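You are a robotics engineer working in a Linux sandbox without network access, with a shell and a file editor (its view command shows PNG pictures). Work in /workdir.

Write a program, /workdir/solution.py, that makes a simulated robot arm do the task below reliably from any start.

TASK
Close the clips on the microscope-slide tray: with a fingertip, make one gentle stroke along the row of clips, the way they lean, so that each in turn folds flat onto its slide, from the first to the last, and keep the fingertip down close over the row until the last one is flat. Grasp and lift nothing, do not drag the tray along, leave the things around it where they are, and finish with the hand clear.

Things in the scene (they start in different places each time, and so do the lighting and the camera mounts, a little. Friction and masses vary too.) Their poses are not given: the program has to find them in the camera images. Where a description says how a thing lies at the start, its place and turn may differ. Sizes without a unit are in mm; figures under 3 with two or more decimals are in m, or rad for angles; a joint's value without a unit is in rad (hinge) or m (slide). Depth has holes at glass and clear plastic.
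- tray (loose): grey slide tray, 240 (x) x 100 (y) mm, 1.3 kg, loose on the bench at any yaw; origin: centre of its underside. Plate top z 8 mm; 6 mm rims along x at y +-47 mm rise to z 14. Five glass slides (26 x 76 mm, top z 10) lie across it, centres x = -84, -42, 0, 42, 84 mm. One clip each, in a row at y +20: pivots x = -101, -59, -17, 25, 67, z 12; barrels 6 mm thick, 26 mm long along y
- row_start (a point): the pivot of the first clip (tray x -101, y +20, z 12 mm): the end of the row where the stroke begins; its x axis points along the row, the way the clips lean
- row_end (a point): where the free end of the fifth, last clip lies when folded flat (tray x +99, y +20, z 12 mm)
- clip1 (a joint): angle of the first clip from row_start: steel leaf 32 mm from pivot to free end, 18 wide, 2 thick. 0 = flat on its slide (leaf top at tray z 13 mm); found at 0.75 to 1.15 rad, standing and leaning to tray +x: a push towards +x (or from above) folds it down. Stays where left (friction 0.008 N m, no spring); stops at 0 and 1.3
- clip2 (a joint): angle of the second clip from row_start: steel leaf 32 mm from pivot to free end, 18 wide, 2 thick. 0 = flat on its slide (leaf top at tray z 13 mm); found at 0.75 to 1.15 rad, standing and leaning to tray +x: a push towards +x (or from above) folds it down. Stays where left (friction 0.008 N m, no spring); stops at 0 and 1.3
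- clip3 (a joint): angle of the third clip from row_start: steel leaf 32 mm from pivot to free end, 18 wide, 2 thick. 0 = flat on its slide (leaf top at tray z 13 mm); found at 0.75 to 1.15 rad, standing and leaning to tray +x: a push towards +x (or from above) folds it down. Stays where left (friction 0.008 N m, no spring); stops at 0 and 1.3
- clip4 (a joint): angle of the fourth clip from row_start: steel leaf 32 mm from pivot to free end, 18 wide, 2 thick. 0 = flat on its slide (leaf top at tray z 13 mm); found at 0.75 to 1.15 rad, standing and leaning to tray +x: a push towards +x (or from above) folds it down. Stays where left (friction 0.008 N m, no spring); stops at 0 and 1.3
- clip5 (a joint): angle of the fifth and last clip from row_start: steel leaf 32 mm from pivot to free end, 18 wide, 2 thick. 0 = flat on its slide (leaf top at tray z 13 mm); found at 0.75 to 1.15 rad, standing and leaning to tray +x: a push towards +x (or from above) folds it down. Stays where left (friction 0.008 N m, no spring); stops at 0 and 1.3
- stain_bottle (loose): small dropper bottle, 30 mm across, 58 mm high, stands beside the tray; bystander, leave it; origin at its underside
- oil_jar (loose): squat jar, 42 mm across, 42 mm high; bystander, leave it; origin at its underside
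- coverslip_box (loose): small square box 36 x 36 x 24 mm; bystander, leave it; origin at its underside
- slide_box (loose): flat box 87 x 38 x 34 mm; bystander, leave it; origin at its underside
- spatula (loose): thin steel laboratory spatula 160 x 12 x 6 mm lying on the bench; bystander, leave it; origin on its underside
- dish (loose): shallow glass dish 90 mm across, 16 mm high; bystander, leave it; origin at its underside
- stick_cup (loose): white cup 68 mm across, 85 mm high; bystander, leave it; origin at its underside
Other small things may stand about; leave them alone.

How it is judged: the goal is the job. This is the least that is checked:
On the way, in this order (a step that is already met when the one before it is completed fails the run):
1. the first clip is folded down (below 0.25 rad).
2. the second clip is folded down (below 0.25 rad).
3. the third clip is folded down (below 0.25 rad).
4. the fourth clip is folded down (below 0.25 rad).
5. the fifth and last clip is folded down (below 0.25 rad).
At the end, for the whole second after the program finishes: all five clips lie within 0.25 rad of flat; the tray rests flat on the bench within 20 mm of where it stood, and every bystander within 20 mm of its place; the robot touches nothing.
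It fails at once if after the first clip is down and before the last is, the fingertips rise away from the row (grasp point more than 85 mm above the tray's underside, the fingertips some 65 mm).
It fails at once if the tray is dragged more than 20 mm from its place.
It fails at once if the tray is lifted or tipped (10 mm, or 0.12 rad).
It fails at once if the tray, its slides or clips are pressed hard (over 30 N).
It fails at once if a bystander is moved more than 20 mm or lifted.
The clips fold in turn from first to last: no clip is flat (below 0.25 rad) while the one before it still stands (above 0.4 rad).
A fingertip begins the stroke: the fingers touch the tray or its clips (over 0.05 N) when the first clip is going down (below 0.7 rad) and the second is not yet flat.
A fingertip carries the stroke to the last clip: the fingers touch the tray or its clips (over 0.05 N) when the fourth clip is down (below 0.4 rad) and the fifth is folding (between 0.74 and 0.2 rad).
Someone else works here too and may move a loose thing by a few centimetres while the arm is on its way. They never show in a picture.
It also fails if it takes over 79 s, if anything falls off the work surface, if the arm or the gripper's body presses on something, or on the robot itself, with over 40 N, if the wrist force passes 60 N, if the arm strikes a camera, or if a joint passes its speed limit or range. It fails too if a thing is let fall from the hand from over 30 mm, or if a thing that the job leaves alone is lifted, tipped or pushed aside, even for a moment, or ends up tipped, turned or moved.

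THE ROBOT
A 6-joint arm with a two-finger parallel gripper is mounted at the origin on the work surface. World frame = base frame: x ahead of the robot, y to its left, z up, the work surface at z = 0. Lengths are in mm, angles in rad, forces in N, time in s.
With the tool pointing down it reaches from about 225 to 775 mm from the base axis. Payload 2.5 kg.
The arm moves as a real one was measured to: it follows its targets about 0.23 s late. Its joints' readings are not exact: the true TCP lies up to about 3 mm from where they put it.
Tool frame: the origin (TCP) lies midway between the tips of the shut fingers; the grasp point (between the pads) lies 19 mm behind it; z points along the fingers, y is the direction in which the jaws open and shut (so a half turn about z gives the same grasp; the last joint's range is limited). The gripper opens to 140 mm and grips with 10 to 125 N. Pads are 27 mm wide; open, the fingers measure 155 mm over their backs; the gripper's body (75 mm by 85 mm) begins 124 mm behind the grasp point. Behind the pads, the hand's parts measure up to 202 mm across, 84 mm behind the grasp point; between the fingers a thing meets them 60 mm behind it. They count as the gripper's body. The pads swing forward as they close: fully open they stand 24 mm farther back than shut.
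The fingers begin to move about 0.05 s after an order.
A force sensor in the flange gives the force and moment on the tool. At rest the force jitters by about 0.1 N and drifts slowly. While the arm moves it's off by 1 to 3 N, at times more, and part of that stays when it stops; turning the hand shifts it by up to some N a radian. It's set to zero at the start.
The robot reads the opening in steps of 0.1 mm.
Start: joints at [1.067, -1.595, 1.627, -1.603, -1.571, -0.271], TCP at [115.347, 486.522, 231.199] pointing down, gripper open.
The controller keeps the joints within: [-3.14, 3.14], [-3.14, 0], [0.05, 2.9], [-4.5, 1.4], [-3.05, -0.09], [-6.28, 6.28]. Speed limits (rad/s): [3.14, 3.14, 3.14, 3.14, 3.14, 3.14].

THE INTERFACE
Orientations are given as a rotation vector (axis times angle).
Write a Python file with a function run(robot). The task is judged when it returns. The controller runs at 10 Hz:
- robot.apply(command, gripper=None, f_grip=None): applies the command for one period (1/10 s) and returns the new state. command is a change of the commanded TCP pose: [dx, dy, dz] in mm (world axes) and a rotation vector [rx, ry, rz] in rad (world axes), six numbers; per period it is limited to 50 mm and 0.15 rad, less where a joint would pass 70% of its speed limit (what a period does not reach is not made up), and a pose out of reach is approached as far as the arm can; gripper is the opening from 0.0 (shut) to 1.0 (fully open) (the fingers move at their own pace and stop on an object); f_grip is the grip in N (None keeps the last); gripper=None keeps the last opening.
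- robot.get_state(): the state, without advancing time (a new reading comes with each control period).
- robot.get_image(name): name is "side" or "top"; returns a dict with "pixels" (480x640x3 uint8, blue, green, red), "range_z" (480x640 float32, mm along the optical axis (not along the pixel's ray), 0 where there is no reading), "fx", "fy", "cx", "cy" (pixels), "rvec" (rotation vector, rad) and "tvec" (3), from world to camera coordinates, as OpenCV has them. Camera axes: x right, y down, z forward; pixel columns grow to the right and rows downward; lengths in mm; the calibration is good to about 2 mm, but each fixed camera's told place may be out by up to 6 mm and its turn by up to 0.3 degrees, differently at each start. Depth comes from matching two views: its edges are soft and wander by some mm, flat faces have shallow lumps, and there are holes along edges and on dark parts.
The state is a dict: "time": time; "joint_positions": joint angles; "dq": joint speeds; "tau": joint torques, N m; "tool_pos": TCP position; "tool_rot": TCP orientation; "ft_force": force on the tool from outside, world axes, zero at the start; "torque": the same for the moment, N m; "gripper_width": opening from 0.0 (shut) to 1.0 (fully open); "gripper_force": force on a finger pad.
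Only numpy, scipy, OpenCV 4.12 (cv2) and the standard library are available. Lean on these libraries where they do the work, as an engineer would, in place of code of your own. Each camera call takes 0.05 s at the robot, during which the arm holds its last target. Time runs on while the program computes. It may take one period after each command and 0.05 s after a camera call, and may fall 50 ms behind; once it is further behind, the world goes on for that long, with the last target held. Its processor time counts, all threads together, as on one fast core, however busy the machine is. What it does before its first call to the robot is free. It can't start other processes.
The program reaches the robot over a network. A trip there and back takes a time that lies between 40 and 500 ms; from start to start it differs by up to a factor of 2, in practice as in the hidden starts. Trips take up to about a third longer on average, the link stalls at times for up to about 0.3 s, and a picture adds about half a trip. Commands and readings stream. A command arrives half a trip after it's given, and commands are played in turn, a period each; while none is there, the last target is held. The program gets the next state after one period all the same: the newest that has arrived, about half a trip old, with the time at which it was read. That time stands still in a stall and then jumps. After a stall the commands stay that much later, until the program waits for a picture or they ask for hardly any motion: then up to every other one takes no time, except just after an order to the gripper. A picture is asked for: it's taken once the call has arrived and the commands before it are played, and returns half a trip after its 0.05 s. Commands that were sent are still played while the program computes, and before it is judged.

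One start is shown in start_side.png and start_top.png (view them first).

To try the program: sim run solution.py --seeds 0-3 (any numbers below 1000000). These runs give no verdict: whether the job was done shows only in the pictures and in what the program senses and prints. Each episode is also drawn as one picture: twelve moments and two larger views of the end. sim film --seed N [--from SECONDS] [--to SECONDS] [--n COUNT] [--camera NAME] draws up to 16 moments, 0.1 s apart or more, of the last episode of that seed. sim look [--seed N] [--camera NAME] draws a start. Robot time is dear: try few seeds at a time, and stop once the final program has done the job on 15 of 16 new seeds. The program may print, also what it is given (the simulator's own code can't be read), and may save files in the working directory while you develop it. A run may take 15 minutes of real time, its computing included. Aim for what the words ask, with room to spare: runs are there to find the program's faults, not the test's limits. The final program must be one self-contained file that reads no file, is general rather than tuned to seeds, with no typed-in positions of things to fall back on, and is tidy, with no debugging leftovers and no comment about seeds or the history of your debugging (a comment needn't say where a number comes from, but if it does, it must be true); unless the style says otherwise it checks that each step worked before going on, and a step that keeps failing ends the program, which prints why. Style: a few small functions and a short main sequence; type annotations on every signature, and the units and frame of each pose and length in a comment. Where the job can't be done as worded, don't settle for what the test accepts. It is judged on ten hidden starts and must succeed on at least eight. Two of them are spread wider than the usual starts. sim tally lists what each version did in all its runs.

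View /workdir/start_side.png

View /workdir/start_top.png

```bash
cd /workdir; ls -la; sim --help; sim run --help; sim look --help; sim film --help; nproc; python3 -c "import matplotlib; print('mpl')"
```

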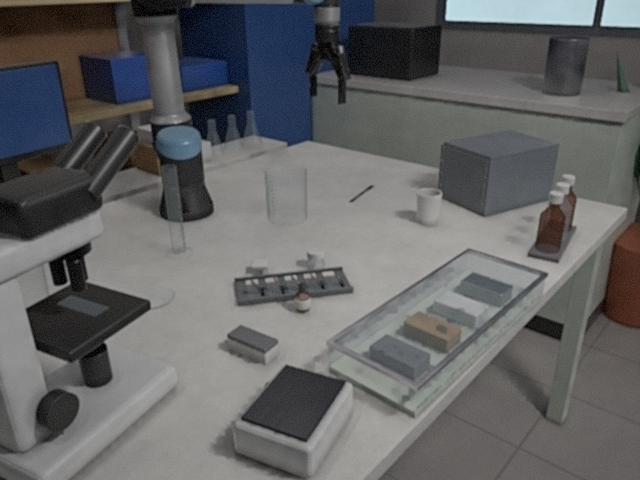

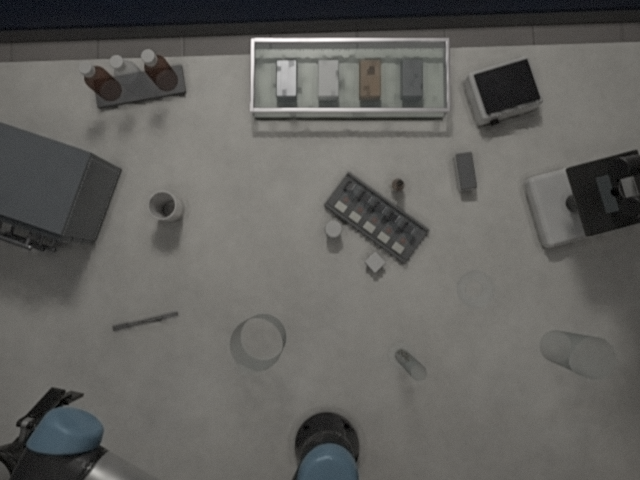

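```text
total 792
drwxr-xr-x  3 agent agent   4096 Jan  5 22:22 .
drwxr-xr-x 23 root  root    4096 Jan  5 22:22 ..
drwxr-xr-x  2 agent agent   4096 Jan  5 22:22 pics
-rw-r--r--  1 agent agent 436677 Jan  1  1970 start_side.png
-rw-r--r--  1 agent agent 358101 Jan  1  1970 start_top.png
usage: sim [-h] {run,look,film,tally} ...

positional arguments:
  {run,look,film,tally}

options:
  -h, --help            show this help message and exit
usage: sim run [-h] [--seeds SEEDS] [--film] program

positional arguments:
  program

options:
  -h, --help     show this help message and exit
  --seeds SEEDS
  --film
usage: sim look [-h] [--seed SEED] [--camera CAMERA]

options:
  -h, --help       show this help message and exit
  --seed SEED
  --camera CAMERA
usage: sim film [-h] [--seed SEED] [--from START] [--to STOP] [--n N]
                [--camera CAMERA]

options:
  -h, --help       show this help message and exit
  --seed SEED
  --from START
  --to STOP
  --n N
  --camera CAMERA
4
Traceback (most recent call last):
  File "<string>", line 1, in <module>
    import matplotlib; print('mpl')
    ^^^^^^^^^^^^^^^^^
ModuleNotFoundError: No module named 'matplotlib'
```

```bash
cd /workdir; mkdir -p data; cat > cap.py <<'E'
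import pickle, time, numpy as np, os
def run(robot):
    s=robot.get_state(); print(s)
    d={'top':[], 'side':[]}
    for n in ['top']*4+['side']*2:
        d[n].append(robot.get_image(n)); print(robot.get_state()['time'])
    k=len(os.listdir('/workdir/data'))
    tag='%d'%abs(int(d['top'][0]['tvec'][0]*1000))
    print(tag)
    pickle.dump(d,open('/workdir/data/c_%s.pkl'%tag,'wb'))
    for n in d: print({k:v for k,v in d[n][0].items() if k not in('pixels','range_z')})
E
sim run cap.py --seeds 0-5; ls data pics
```

```text
seed 0: ran (5.02 s)
  peaks (forces smoothed over 0.04 s; joint_speed as a share of its limit): {'wrist_N': 0.02, 'joint_speed': 0.0}
  printed:
    {'time': 0.0, 'joint_positions': array([ 1.066692, -1.5945  ,  1.627224, -1.6035  , -1.5708  , -0.27132 ]), 'dq': array([ 0.00168187, -0.00088601, -0.00389198, -0.00145652, -0.00337524,
           -0.00020237]), 'tau': array([ 4.61232833e-02, -2.25865155e+01, -2.36844648e+01, -2.68788404e+00,
           -1.28147093e-02,  2.27497480e-02]), 'tool_pos': array([115.34690819, 486.51341009, 231.1870582 ]), 'tool_rot': array([ 2.46437752e+00,  1.94842939e+00, -2.72028021e-05]), 'ft_force': array([0., 0., 0.]), 'torque': array([-3.45594302e-05, -4.86262224e-04,  2.94145076e-04]), 'gripper_force': 0.0, 'gripper_width': 0.9999714285714285}
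    0.425
    1.0417
    1.6333
    2.275
    2.9
    3.475
    4910
    {'fx': 498.4110182271257, 'fy': 498.4110182271257, 'cx': 310.5200079263555, 'cy': 241.76766140356133, 'rvec': array([ 2.17765136, -2.19355511,  0.08187514]), 'tvec': array([   4.91094042,  493.81228358, 1146.60921168])}
    {'fx': 572.8705009925104, 'fy': 572.8705009925104, 'cx': 316.3915757779692, 'cy': 242.04213364942382, 'rvec': array([ 1.89598471,  0.69857835, -0.4357849 ]), 'tvec': array([-379.51979187,  -91.77059037, 1614.21196679])}
seed 1: ran (3.38 s)
  peaks (forces smoothed over 0.04 s; joint_speed as a share of its limit): {'wrist_N': 0.02, 'joint_speed': 0.0}
  printed:
    {'time': 0.0, 'joint_positions': array([ 1.066704, -1.5945  ,  1.6272  , -1.603512, -1.5708  , -0.271296]), 'dq': array([-0.000628  ,  0.00074228, -0.00339932, -0.00020535,  0.00305239,
            0.00271214]), 'tau': array([  0.05841452, -22.66084053, -23.6564119 ,  -2.67946664,
             0.0498187 ,   0.05285992]), 'tool_pos': array([115.34719795, 486.52590302, 231.20006114]), 'tool_rot': array([-2.46439594e+00, -1.94841993e+00, -2.49325927e-05]), 'ft_force': array([0., 0., 0.]), 'torque': array([0.00563606, 0.00375715, 0.00212373]), 'gripper_force': 0.0, 'gripper_width': 0.9999714285714285}
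    0.2417
    0.5833
    0.9167
    1.2583
    1.625
    1.9667
    25727
    {'fx': 498.4110182271257, 'fy': 498.4110182271257, 'cx': 310.5200079263555, 'cy': 241.76766140356133, 'rvec': array([ 2.15644541, -2.2005319 ,  0.088063  ]), 'tvec': array([  25.72756051,  488.99385122, 1164.08826388])}
    {'fx': 572.8705009925104, 'fy': 572.8705009925104, 'cx': 316.3915757779692, 'cy': 242.04213364942382, 'rvec': array([ 1.92521888,  0.66595234, -0.45832718]), 'tvec': array([-390.72404735,  -79.57441528, 1609.0451269 ])}
seed 2: ran (4.55 s)
  peaks (forces smoothed over 0.04 s; joint_speed as a share of its limit): {'wrist_N': 0.02, 'joint_speed': 0.0}
  printed:
    {'time': 0.0, 'joint_positions': array([ 1.066716, -1.594488,  1.627212, -1.6035  , -1.570812, -0.271284]), 'dq': array([-0.00104454, -0.00134321,  0.00157716,  0.00113884,  0.00143388,
           -0.00265848]), 'tau': array([ 4.63269005e-02, -2.27108027e+01, -2.36866798e+01, -2.68901397e+00,
           -7.67166580e-03, -4.07506895e-02]), 'tool_pos': array([115.3413076 , 486.51864962, 231.18717909]), 'tool_rot': array([ 2.46438053e+00,  1.94840775e+00, -1.99015378e-05]), 'ft_force': array([0., 0., 0.]), 'torque': array([-8.65198491e-05,  8.18795756e-04,  6.17448518e-04]), 'gripper_force': 0.0, 'gripper_width': 0.9999714285714285}
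    0.3667
    0.9
    1.4333
    2.0833
    2.525
    3.05
    5075
    {'fx': 498.4110182271257, 'fy': 498.4110182271257, 'cx': 310.5200079263555, 'cy': 241.76766140356133, 'rvec': array([ 2.21080278, -2.17658926,  0.1129315 ]), 'tvec': array([  -5.07586176,  495.99082137, 1171.11351142])}
    {'fx': 572.8705009925104, 'fy': 572.8705009925104, 'cx': 316.3915757779692, 'cy': 242.04213364942382, 'rvec': array([ 1.93192587,  0.71887027, -0.42658285]), 'tvec': array([-380.70959797, -118.91364361, 1612.14439425])}
seed 3: ran (4.49 s)
  peaks (forces smoothed over 0.04 s; joint_speed as a share of its limit): {'wrist_N': 0.02, 'joint_speed': 0.0}
  printed:
    {'time': 0.0, 'joint_positions': array([ 1.066704, -1.5945  ,  1.6272  , -1.6035  , -1.570776, -0.271296]), 'dq': array([-0.00159463,  0.00182239, -0.00018141,  0.00180375, -0.00124995,
           -0.00187407]), 'tau': array([-1.11227696e-03, -2.27947440e+01, -2.36994490e+01, -2.62542472e+00,
            1.90749646e-02, -8.05046732e-03]), 'tool_pos': array([115.33797861, 486.5262761 , 231.19886117]), 'tool_rot': array([-2.46438222e+00, -1.94840909e+00,  7.04670179e-06]), 'ft_force': array([0., 0., 0.]), 'torque': array([-0.00443695,  0.00069495,  0.0033824 ]), 'gripper_force': 0.0, 'gripper_width': 0.9999714285714285}
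    0.3917
    0.9167
    1.4333
    1.9917
    2.4917
    3.0333
    16231
    {'fx': 498.4110182271257, 'fy': 498.4110182271257, 'cx': 310.5200079263555, 'cy': 241.76766140356133, 'rvec': array([ 2.21793609, -2.1670672 ,  0.04175236]), 'tvec': array([  16.23162607,  473.78428412, 1185.28163492])}
    {'fx': 572.8705009925104, 'fy': 572.8705009925104, 'cx': 316.3915757779692, 'cy': 242.04213364942382, 'rvec': array([ 1.90144181,  0.70327522, -0.44372897]), 'tvec': array([-366.75299413,  -85.94940384, 1588.37491979])}
seed 4: ran (4.29 s)
  peaks (forces smoothed over 0.04 s; joint_speed as a share of its limit): {'wrist_N': 0.02, 'joint_speed': 0.0}
  printed:
    {'time': 0.0, 'joint_positions': array([ 1.066704, -1.594488,  1.627212, -1.603488, -1.5708  , -0.271296]), 'dq': array([-0.00035352,  0.00094443, -0.00149705, -0.00155732, -0.00213177,
            0.00059218]), 'tau': array([  0.03644213, -22.75478013, -23.6997029 ,  -2.66653688,
            -0.0583612 ,  -0.03093875]), 'tool_pos': array([115.34153958, 486.51564544, 231.18597916]), 'tool_rot': array([ 2.46438556e+00,  1.94841173e+00, -4.45807539e-05]), 'ft_force': array([0., 0., 0.]), 'torque': array([ 0.00078708, -0.0014721 ,  0.00688872]), 'gripper_force': 0.0, 'gripper_width': 0.9999714285714285}
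    0.3417
    0.7833
    1.275
    1.8
    2.3333
    2.8333
    15206
    {'fx': 498.4110182271257, 'fy': 498.4110182271257, 'cx': 310.5200079263555, 'cy': 241.76766140356133, 'rvec': array([ 2.18234011, -2.15760374,  0.07652324]), 'tvec': array([  15.20655221,  495.08585355, 1165.45834505])}
    {'fx': 572.8705009925104, 'fy': 572.8705009925104, 'cx': 316.3915757779692, 'cy': 242.04213364942382, 'rvec': array([ 1.89696411,  0.71720572, -0.45609369]), 'tvec': array([-344.71870322,  -81.48845181, 1652.07984536])}
seed 5: ran (4.54 s)
  peaks (forces smoothed over 0.04 s; joint_speed as a share of its limit): {'wrist_N': 0.02, 'joint_speed': 0.0}
  printed:
    {'time': 0.0, 'joint_positions': array([ 1.066704, -1.5945  ,  1.6272  , -1.603512, -1.570788, -0.27132 ]), 'dq': array([ 0.00091919,  0.00367869, -0.00217542, -0.00304763,  0.00043939,
           -0.00025489]), 'tau': array([  0.04204859, -22.85866252, -23.75647428,  -2.64041263,
            -0.07357379,   0.02646577]), 'tool_pos': array([115.34358483, 486.52789612, 231.20006115]), 'tool_rot': array([-2.46436388e+00, -1.94844264e+00, -1.76323147e-05]), 'ft_force': array([0., 0., 0.]), 'torque': array([-0.00662964, -0.00233172, -0.0005656 ]), 'gripper_force': 0.0, 'gripper_width': 0.9999714285714285}
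    0.4917
    0.9917
    1.5083
    2.0583
    2.5583
    3.075
    12386
    {'fx': 498.4110182271257, 'fy': 498.4110182271257, 'cx': 310.5200079263555, 'cy': 241.76766140356133, 'rvec': array([ 2.17846874, -2.21274373,  0.09417364]), 'tvec': array([  12.38631083,  481.24995379, 1161.95561445])}
    {'fx': 572.8705009925104, 'fy': 572.8705009925104, 'cx': 316.3915757779692, 'cy': 242.04213364942382, 'rvec': array([ 1.91318919,  0.66682104, -0.45860632]), 'tvec': array([-374.32457855,  -56.07438474, 1604.66303338])}
6 run
data:
c_12386.pkl
c_15206.pkl
c_16231.pkl
c_25727.pkl
c_4910.pkl
c_5075.pkl

pics:
```

```bash
cd /workdir; cat > viz.py <<'E'
import pickle, numpy as np, cv2
tags=[4910,25727,5075,16231,15206,12386]
D=[pickle.load(open(f'data/c_{t}.pkl','rb')) for t in tags]
def cloud(im,z=None):
    z=im['range_z'] if z is None else z
    v,u=np.indices(z.shape)
    p=np.stack([(u-im['cx'])/im['fx']*z,(v-im['cy'])/im['fy']*z,z],-1)
    R=cv2.Rodrigues(im['rvec'])[0]
    return (p-im['tvec'])@R
if __name__=='__main__':
    rows=[];hs=[]
    for d in D:
        im=d['top'][0]; P=cloud(im)
        h=cv2.applyColorMap(np.clip((P[...,2]+10)*4,0,255).astype('u1'),cv2.COLORMAP_TURBO); h[im['range_z']==0]=0
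        rows.append(im['pixels']);hs.append(h)
    cv2.imwrite('a.png',np.vstack([np.hstack(rows[:3]),np.hstack(rows[3:])]))
    cv2.imwrite('b.png',np.vstack([np.hstack(hs[:3]),np.hstack(hs[3:])]))
E
python3 viz.py
```

View /workdir/a.png

View /workdir/b.png

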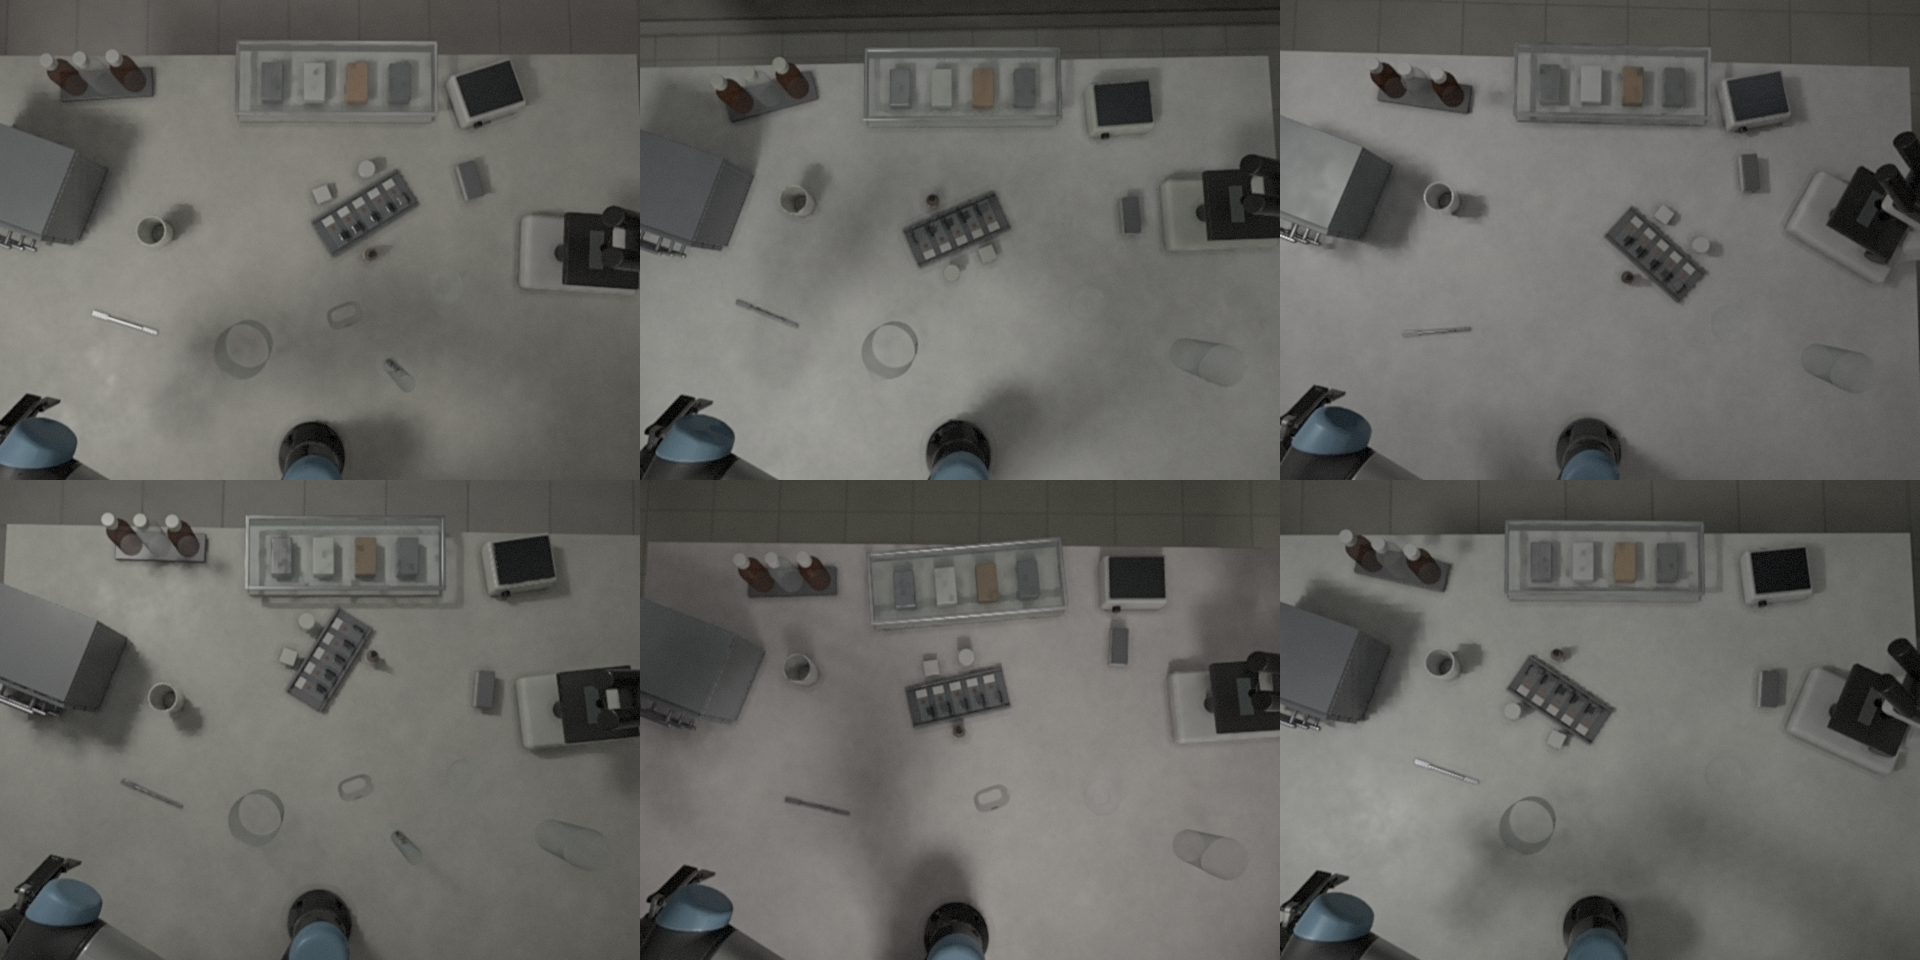

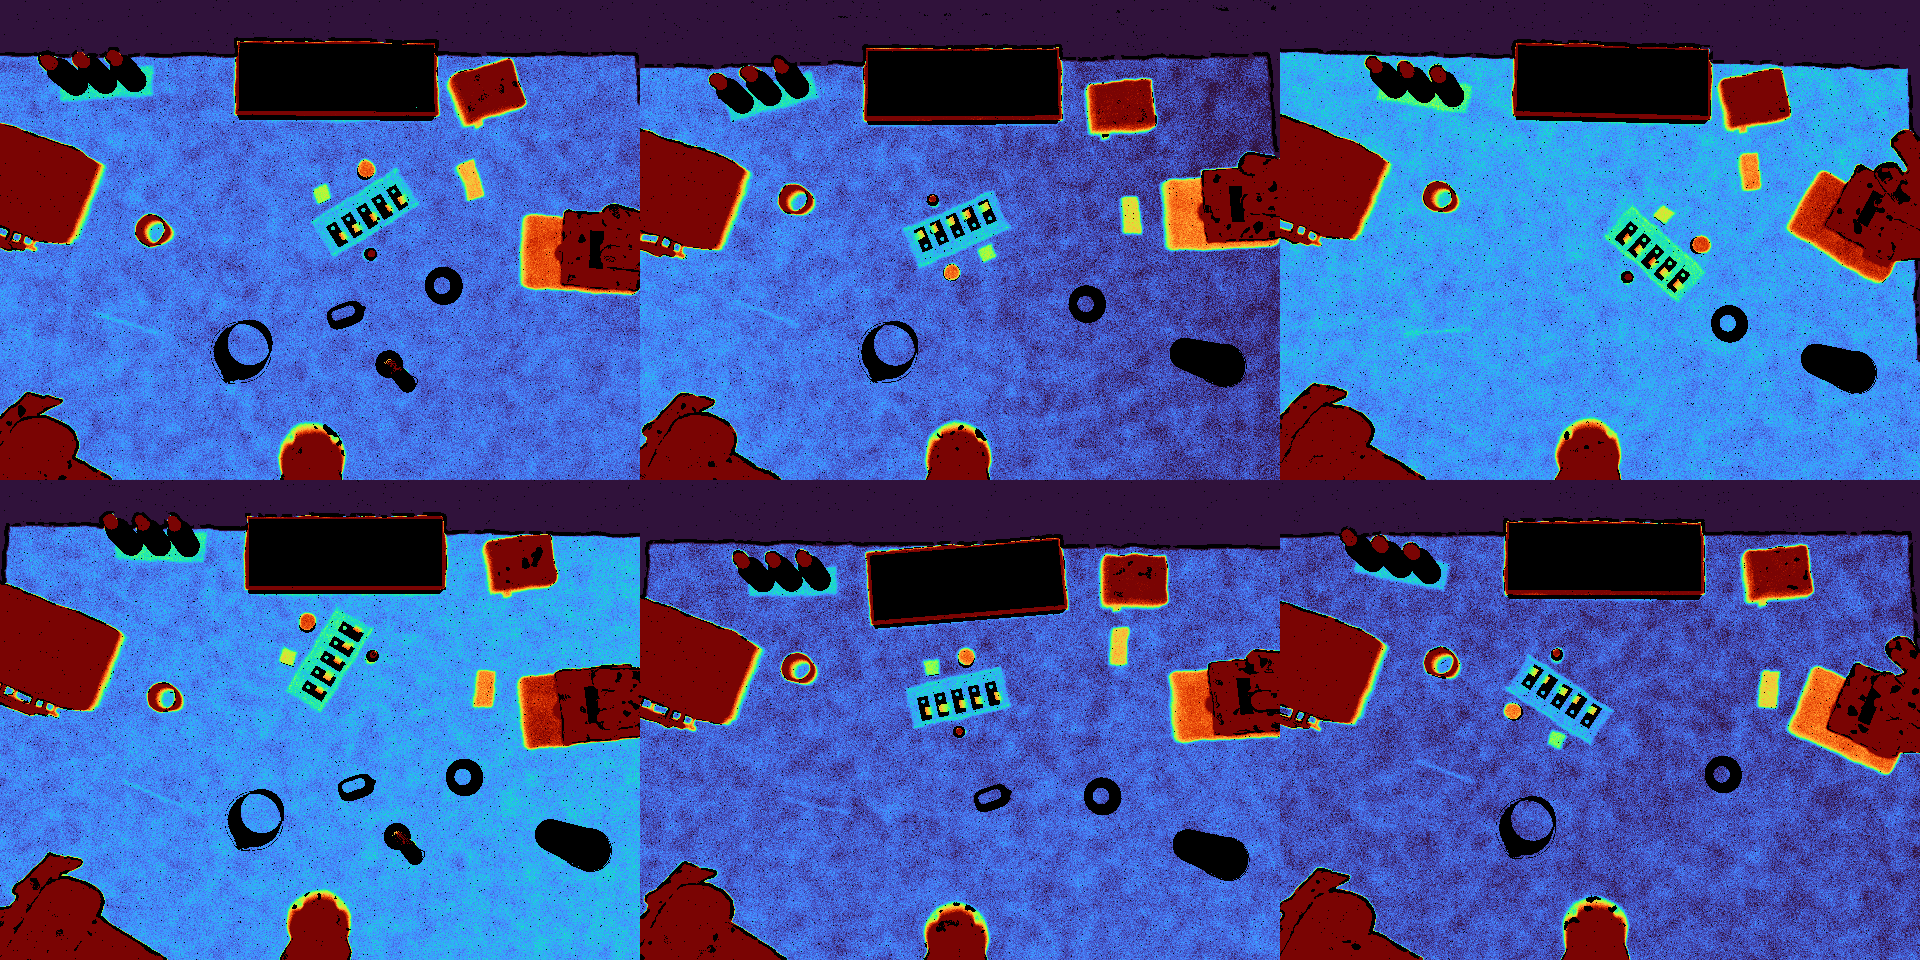

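```bash
cd /workdir; cat > viz2.py <<'E'
from viz import *
cs=[(365,212),(317,229),(377,253),(330,180),(318,215),(280,218)]
def ortho(im,img,c,z,half=150,res=.7,interp=cv2.INTER_CUBIC):
    g=np.arange(-half,half,res); X,Y=np.meshgrid(g+c[0],-g+c[1])
    R=cv2.Rodrigues(im['rvec'])[0]
    p=np.stack([X,Y,X*0+z],-1)@R.T+im['tvec']
    return cv2.remap(img,(p[...,0]/p[...,2]*im['fx']+im['cx']).astype('f4'),(p[...,1]/p[...,2]*im['fy']+im['cy']).astype('f4'),interp)
if __name__=='__main__':
  out=[]
  for d,(u,v) in list(zip(D,cs))[:4]:
    im=d['top'][0]; P=cloud(im); w=P[v-8:v+8,u-8:u+8][im['range_z'][v-8:v+8,u-8:u+8]>0]; c=np.median(w,0); print(c, -cv2.Rodrigues(im['rvec'])[0].T@im['tvec'],-cv2.Rodrigues(d['side'][0]['rvec'])[0].T@d['side'][0]['tvec'])
    h=cv2.applyColorMap(np.clip((P[...,2]+10)*5,0,255).astype('u1'),cv2.COLORMAP_TURBO); h[im['range_z']==0]=0
    av=np.clip(np.mean([i['pixels'] for i in d['top']],0)*1.8,0,255).astype('u1')
    s=d['side'][0]
    out.append(np.vstack([ortho(im,av,c,10),ortho(im,h,c,10,interp=0),ortho(s,cv2.convertScaleAbs(s['pixels'],alpha=1.5),c,10)]))
    a,b=d['top'][0]['range_z'],d['top'][1]['range_z']; print(np.std((a-b)[140:200,180:260][(a*b)[140:200,180:260]>0]), np.std(P[140:200,180:260,2][a[140:200,180:260]>0]))
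  cv2.imwrite('a.png',np.hstack(out))
E
python3 viz2.py
```

View /workdir/a.png

```text
[ 569.01142408 -125.55347078    8.1046603 ] [ 409.48562746    4.39735371 1179.35980821] [1256.12366301 -916.44796166  583.44996717]
3.3757997 2.4944858914636723
[523.65317539   6.66101623   6.49568271] [ 391.97960508   14.96990197 1200.41920646] [1255.69035967 -902.11905463  597.86831415]
3.513915 2.5838687792904786
[ 474.45984788 -162.53869843   12.47434554] [ 403.40900023   31.92520888 1205.72860771] [1251.96380333 -898.18781004  619.62496205]
3.3990474 2.468619246647179
[624.16731205 -16.38482514  11.96119979] [ 416.43871886   15.12695656 1206.63894196] [1235.67009992 -892.59361463  584.14551939]
3.5096312 2.5311375546572927
```

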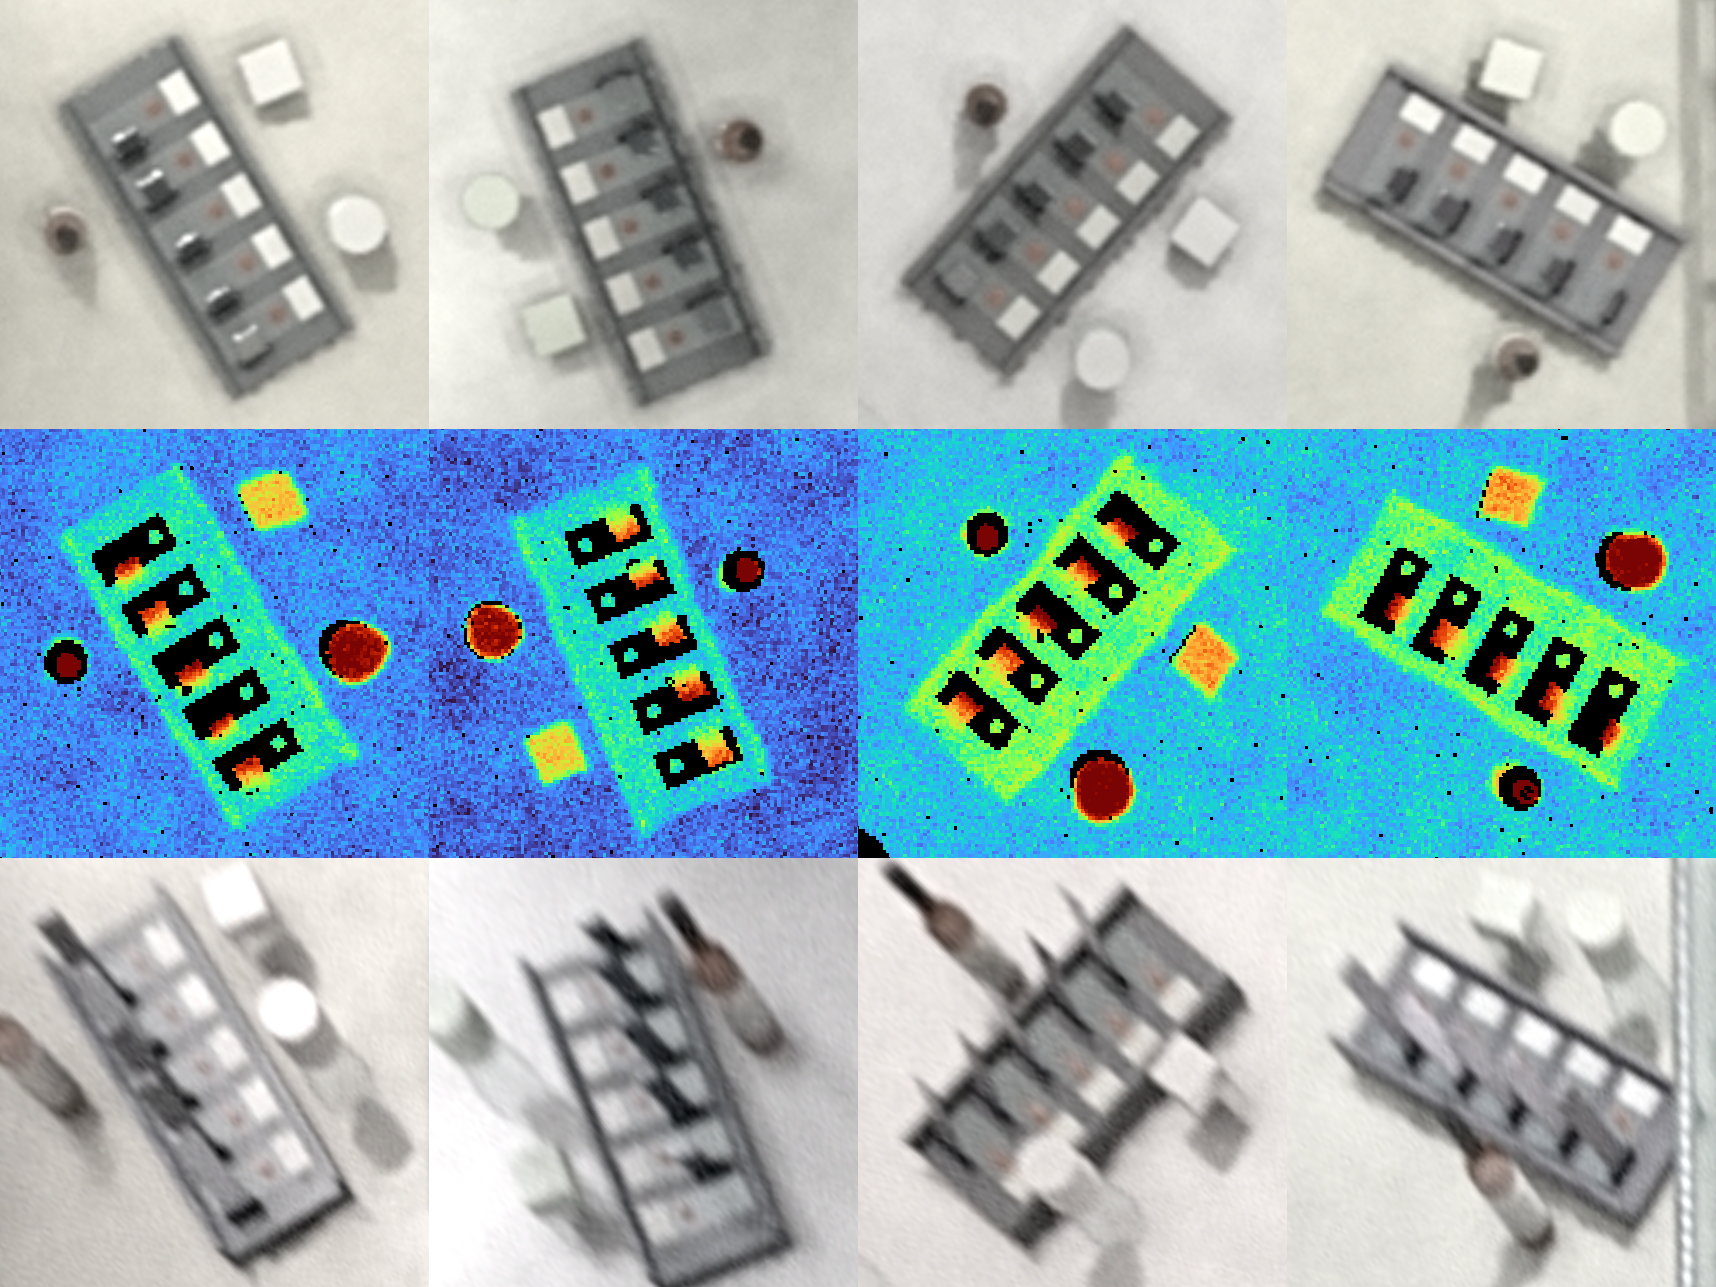

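```bash
cd /workdir; cat > perc.py <<'E'
from dataclasses import dataclass
from typing import Any

import cv2
import numpy as np
from scipy.optimize import least_squares, minimize
from scipy.spatial.transform import Rotation

SLIDE_X = np.array([-84.0, -42.0, 0.0, 42.0, 84.0])
SLIDE_Z = 10.0

@dataclass
class View:
    grey: np.ndarray
    height: np.ndarray
    projection: np.ndarray

def look(robot, camera):
    image = robot.get_image(camera)
    lens = np.array([[image["fx"], 0, image["cx"]], [0, image["fy"], image["cy"]], [0, 0, 1]])
    to_world = Rotation.from_rotvec(image["rvec"]).inv().as_matrix()
    eye = -to_world @ image["tvec"]
    depth = np.where(image["range_z"] > 0, image["range_z"], np.nan)
    rows, columns = np.indices(depth.shape)
    points = np.dstack([columns * depth, rows * depth, depth]) @ np.linalg.inv(lens).T
    near = points[::4, ::4] @ to_world.T + eye
    bench = near[(abs(near[..., 2]) < 15)&(np.hypot(near[...,0],near[...,1])<900)] - eye
    fit = least_squares(lambda p: bench @ [p[0], p[1], 1] + p[2], [0, 0, eye[2]], loss="cauchy", f_scale=2, x_scale="jac").x
    to_world = Rotation.from_rotvec([fit[1], -fit[0], 0]).as_matrix() @ to_world
    print(camera,'tilt deg',np.degrees(fit[:2]).round(3),'dz',round(fit[2]-eye[2],1))
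    eye[2] = fit[2]
    grey = cv2.cvtColor(image["pixels"], cv2.COLOR_BGR2GRAY).astype(np.float32)
    return View(grey, (points @ to_world[2] + eye[2]).astype(np.float32), lens @ to_world.T @ np.c_[np.eye(3), -eye])

def on_tray(tray, points):
    return np.asarray(points) @ Rotation.from_euler("z", tray[2]).as_matrix().T + [tray[0], tray[1], 0]

def grid(hx, hy, step, z=SLIDE_Z):
    x, y = np.meshgrid(np.arange(-hx, hx + 1, step), np.arange(-hy, hy + 1, step))
    return np.dstack([x, y, np.full(x.shape, z)])

def sample(view, layer, points, interp=cv2.INTER_LINEAR):
    pixels = cv2.perspectiveTransform(points, view.projection).astype(np.float32)
    return cv2.remap(layer, pixels, None, interp, borderMode=cv2.BORDER_REPLICATE)

STEP=2
PATCH=grid(128,58,STEP)
def tray_template():
    x,y=PATCH[...,0],PATCH[...,1]
    box=lambda cx,cy,hx,hy: np.clip((hx-abs(x-cx))/4+.5,0,1)*np.clip((hy-abs(y-cy))/4+.5,0,1)
    return (0.7*(1-box(0,0,120,50))+sum(box(s,-28,12,10) for s in SLIDE_X)).astype(np.float32)

def match(view, template, centre, span, yaws):
    area=grid(span,span,2*STEP)
    small=template[::2,::2]
    found=[]
    for yaw in yaws:
        frame=np.array([*centre[:2],yaw])
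        sc=cv2.matchTemplate(sample(view,view.grey,on_tray(frame,area)),small,cv2.TM_CCOEFF_NORMED)
        _,s,_,(c,r)=cv2.minMaxLoc(sc)
        found.append((s,*on_tray(frame,area[r,c]-PATCH[0,0])[:2],yaw))
    g=np.array(max(found)[1:])
    print(' coarse',np.round(max(found),2),'other',np.round(max([f for f in found if np.cos(f[3]-g[2])<.9]+[(0,)]),2))
    cost=lambda p:-float(cv2.matchTemplate(sample(view,view.grey,on_tray(p,PATCH)),template,cv2.TM_CCOEFF_NORMED)[0,0])
    r=minimize(cost,g,method='Nelder-Mead',options=dict(initial_simplex=np.vstack([g,g+np.diag([3,3,.03])]),xatol=.01))
    return r.x,-r.fun
E
cat > t1.py <<'E'
from perc import *
from viz import D
import time
class R:
    def __init__(s,d): s.d=d
    def get_image(s,n): return s.d[n][0]
out=[];res=[]
for d in D:
    t=time.time(); v=look(R(d),'top'); t1=time.time(); p,s=match(v,tray_template(),[500,0],560,np.radians(np.arange(0,360,5))); print(p,s,t1-t,time.time()-t1)
    w=look(R(d),'side'); q,s=match(w,tray_template(),p,200,[p[2]]); print('side',q-p,s)
    G=grid(140,70,.5)
    h=sample(v,v.height,on_tray(p,G),0)
    out.append(np.hstack([sample(v,v.grey,on_tray(p,G))*1.6,sample(w,w.grey,on_tray(p,G))*1.5,np.nan_to_num(h*5+30)]))
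    res.append(np.vstack([cv2.resize(cv2.blur(np.nan_to_num(x.height).clip(-8,8),(7,7))*25+128,None,fx=.5,fy=.5) for x in(v,w)]))
cv2.imwrite('a.png',np.vstack(out).clip(0,255).astype('u1'));cv2.imwrite('b.png',np.hstack(res).clip(0,255).astype('u1'))
m=np.mean(out,0)[:,:562]
print(m[:,274:286].mean(1)[::2].round()[10:70]); print(m[78:90].mean(0)[::2].round()[120:162])
E
python3 t1.py
```

View /workdir/a.png

View /workdir/b.png

```text
top tilt deg [ 0.021 -0.076] dz 1.1
 coarse [   0.82  563.34 -129.71    2.09] other [ 5.0000e-01  5.3563e+02 -1.4571e+02  5.2400e+00]
[ 563.37188028 -129.07161558    2.11522562] 0.8196185231208801 0.03533124923706055 0.2248399257659912
side tilt deg [ 0.227 -0.094] dz 3.1
 coarse [ 5.3000e-01  5.5410e+02 -1.2534e+02  2.1200e+00] other [0]
side [-7.30871952e+00  5.21358817e+00  5.31863228e-03] 0.5322403907775879
top tilt deg [ 0.067 -0.291] dz 2.8
 coarse [  0.79 524.78  -3.75   5.06] other [5.2000e-01 5.5485e+02 7.1900e+00 1.9200e+00]
[523.35874799  -4.96335093   5.09525566] 0.8173616528511047 0.0237429141998291 0.1950836181640625
side tilt deg [0.091 0.08 ] dz 3.1
 coarse [ 4.5000e-01  5.2521e+02 -4.2200e+00  5.1000e+00] other [0]
side [3.40434658 2.54435725 0.01957803] 0.46188998222351074
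top tilt deg [-0.178 -0.025] dz -3.2
 coarse [   0.84  466.7  -154.81    0.87] other [   0.53  439.12 -131.67    4.01]
[ 466.41022221 -153.01842764    0.85292826] 0.850324809551239 0.011313199996948242 0.196458101272583
side tilt deg [-0.286 -0.061] dz 3.4
 coarse [   0.54  458.88 -146.44    0.85] other [0]
side [-8.12012185e+00  7.09094810e+00 -4.22616793e-03] 0.5331017374992371
top tilt deg [0.003 0.184] dz -2.5
 coarse [  0.63 623.99  -9.23   2.62] other [ 5.0000e-01  6.0199e+02 -4.7340e+01  5.7600e+00]
[625.08761926  -9.94368529   2.61245663] 0.6295455098152161 0.013418197631835938 0.21999120712280273
side tilt deg [-0.137  0.323] dz 0.3
 coarse [ 4.6000e-01  6.2466e+02 -2.7500e+00  2.6100e+00] other [0]
side [-9.41733732e-01  8.90224549e+00 -3.60274273e-03] 0.46087056398391724
top tilt deg [0.078 0.014] dz 2.9
 coarse [  0.76 558.09   7.28   1.83] other [  0.53 527.18  -1.     4.97]
[558.57858209   6.31991112   1.80049027] 0.7803295254707336 0.012284278869628906 0.22679853439331055
side tilt deg [ 0.05  -0.158] dz 2.4
 coarse [  0.6  557.54   1.97   1.8 ] other [0]
side [-2.33085335 -3.83921429  0.00586701] 0.5993606448173523
top tilt deg [ 0.005 -0.038] dz 4.5
 coarse [  0.78 536.71  76.84   4.1 ] other [ 5.20e-01  9.94e+02 -4.00e+02  1.57e+00]
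[537.65232468  77.36607788   4.10650108] 0.7599270343780518 0.017681598663330078 0.20202922821044922
side tilt deg [-0.154 -0.134] dz -1.2
 coarse [  0.57 554.47  55.98   4.11] other [0]
side [ 1.62822225e+01 -2.08632872e+01  9.33835753e-04] 0.5393732190132141
[186. 184. 181. 177. 171. 164. 156. 149. 141. 133. 126. 120. 115. 110.
 104.  95.  86.  81.  83.  94. 112. 134. 156. 174. 187. 195. 199. 200.
 201. 201. 200. 200. 200. 200. 200. 200. 199. 195. 188. 177. 163. 149.
 137. 129. 123. 121. 119. 118. 116. 114. 112. 110. 109. 108. 109. 111.
 114. 117. 120. 121.]
[105. 104. 103. 104. 111. 125. 144. 164. 181. 193. 201. 204. 205. 204.
 203. 202. 200. 200. 200. 200. 200. 200. 200. 199. 199. 200. 201. 202.
 202. 202. 198. 191. 176. 157. 136. 119. 107. 103. 103. 104. 104. 104.]
```

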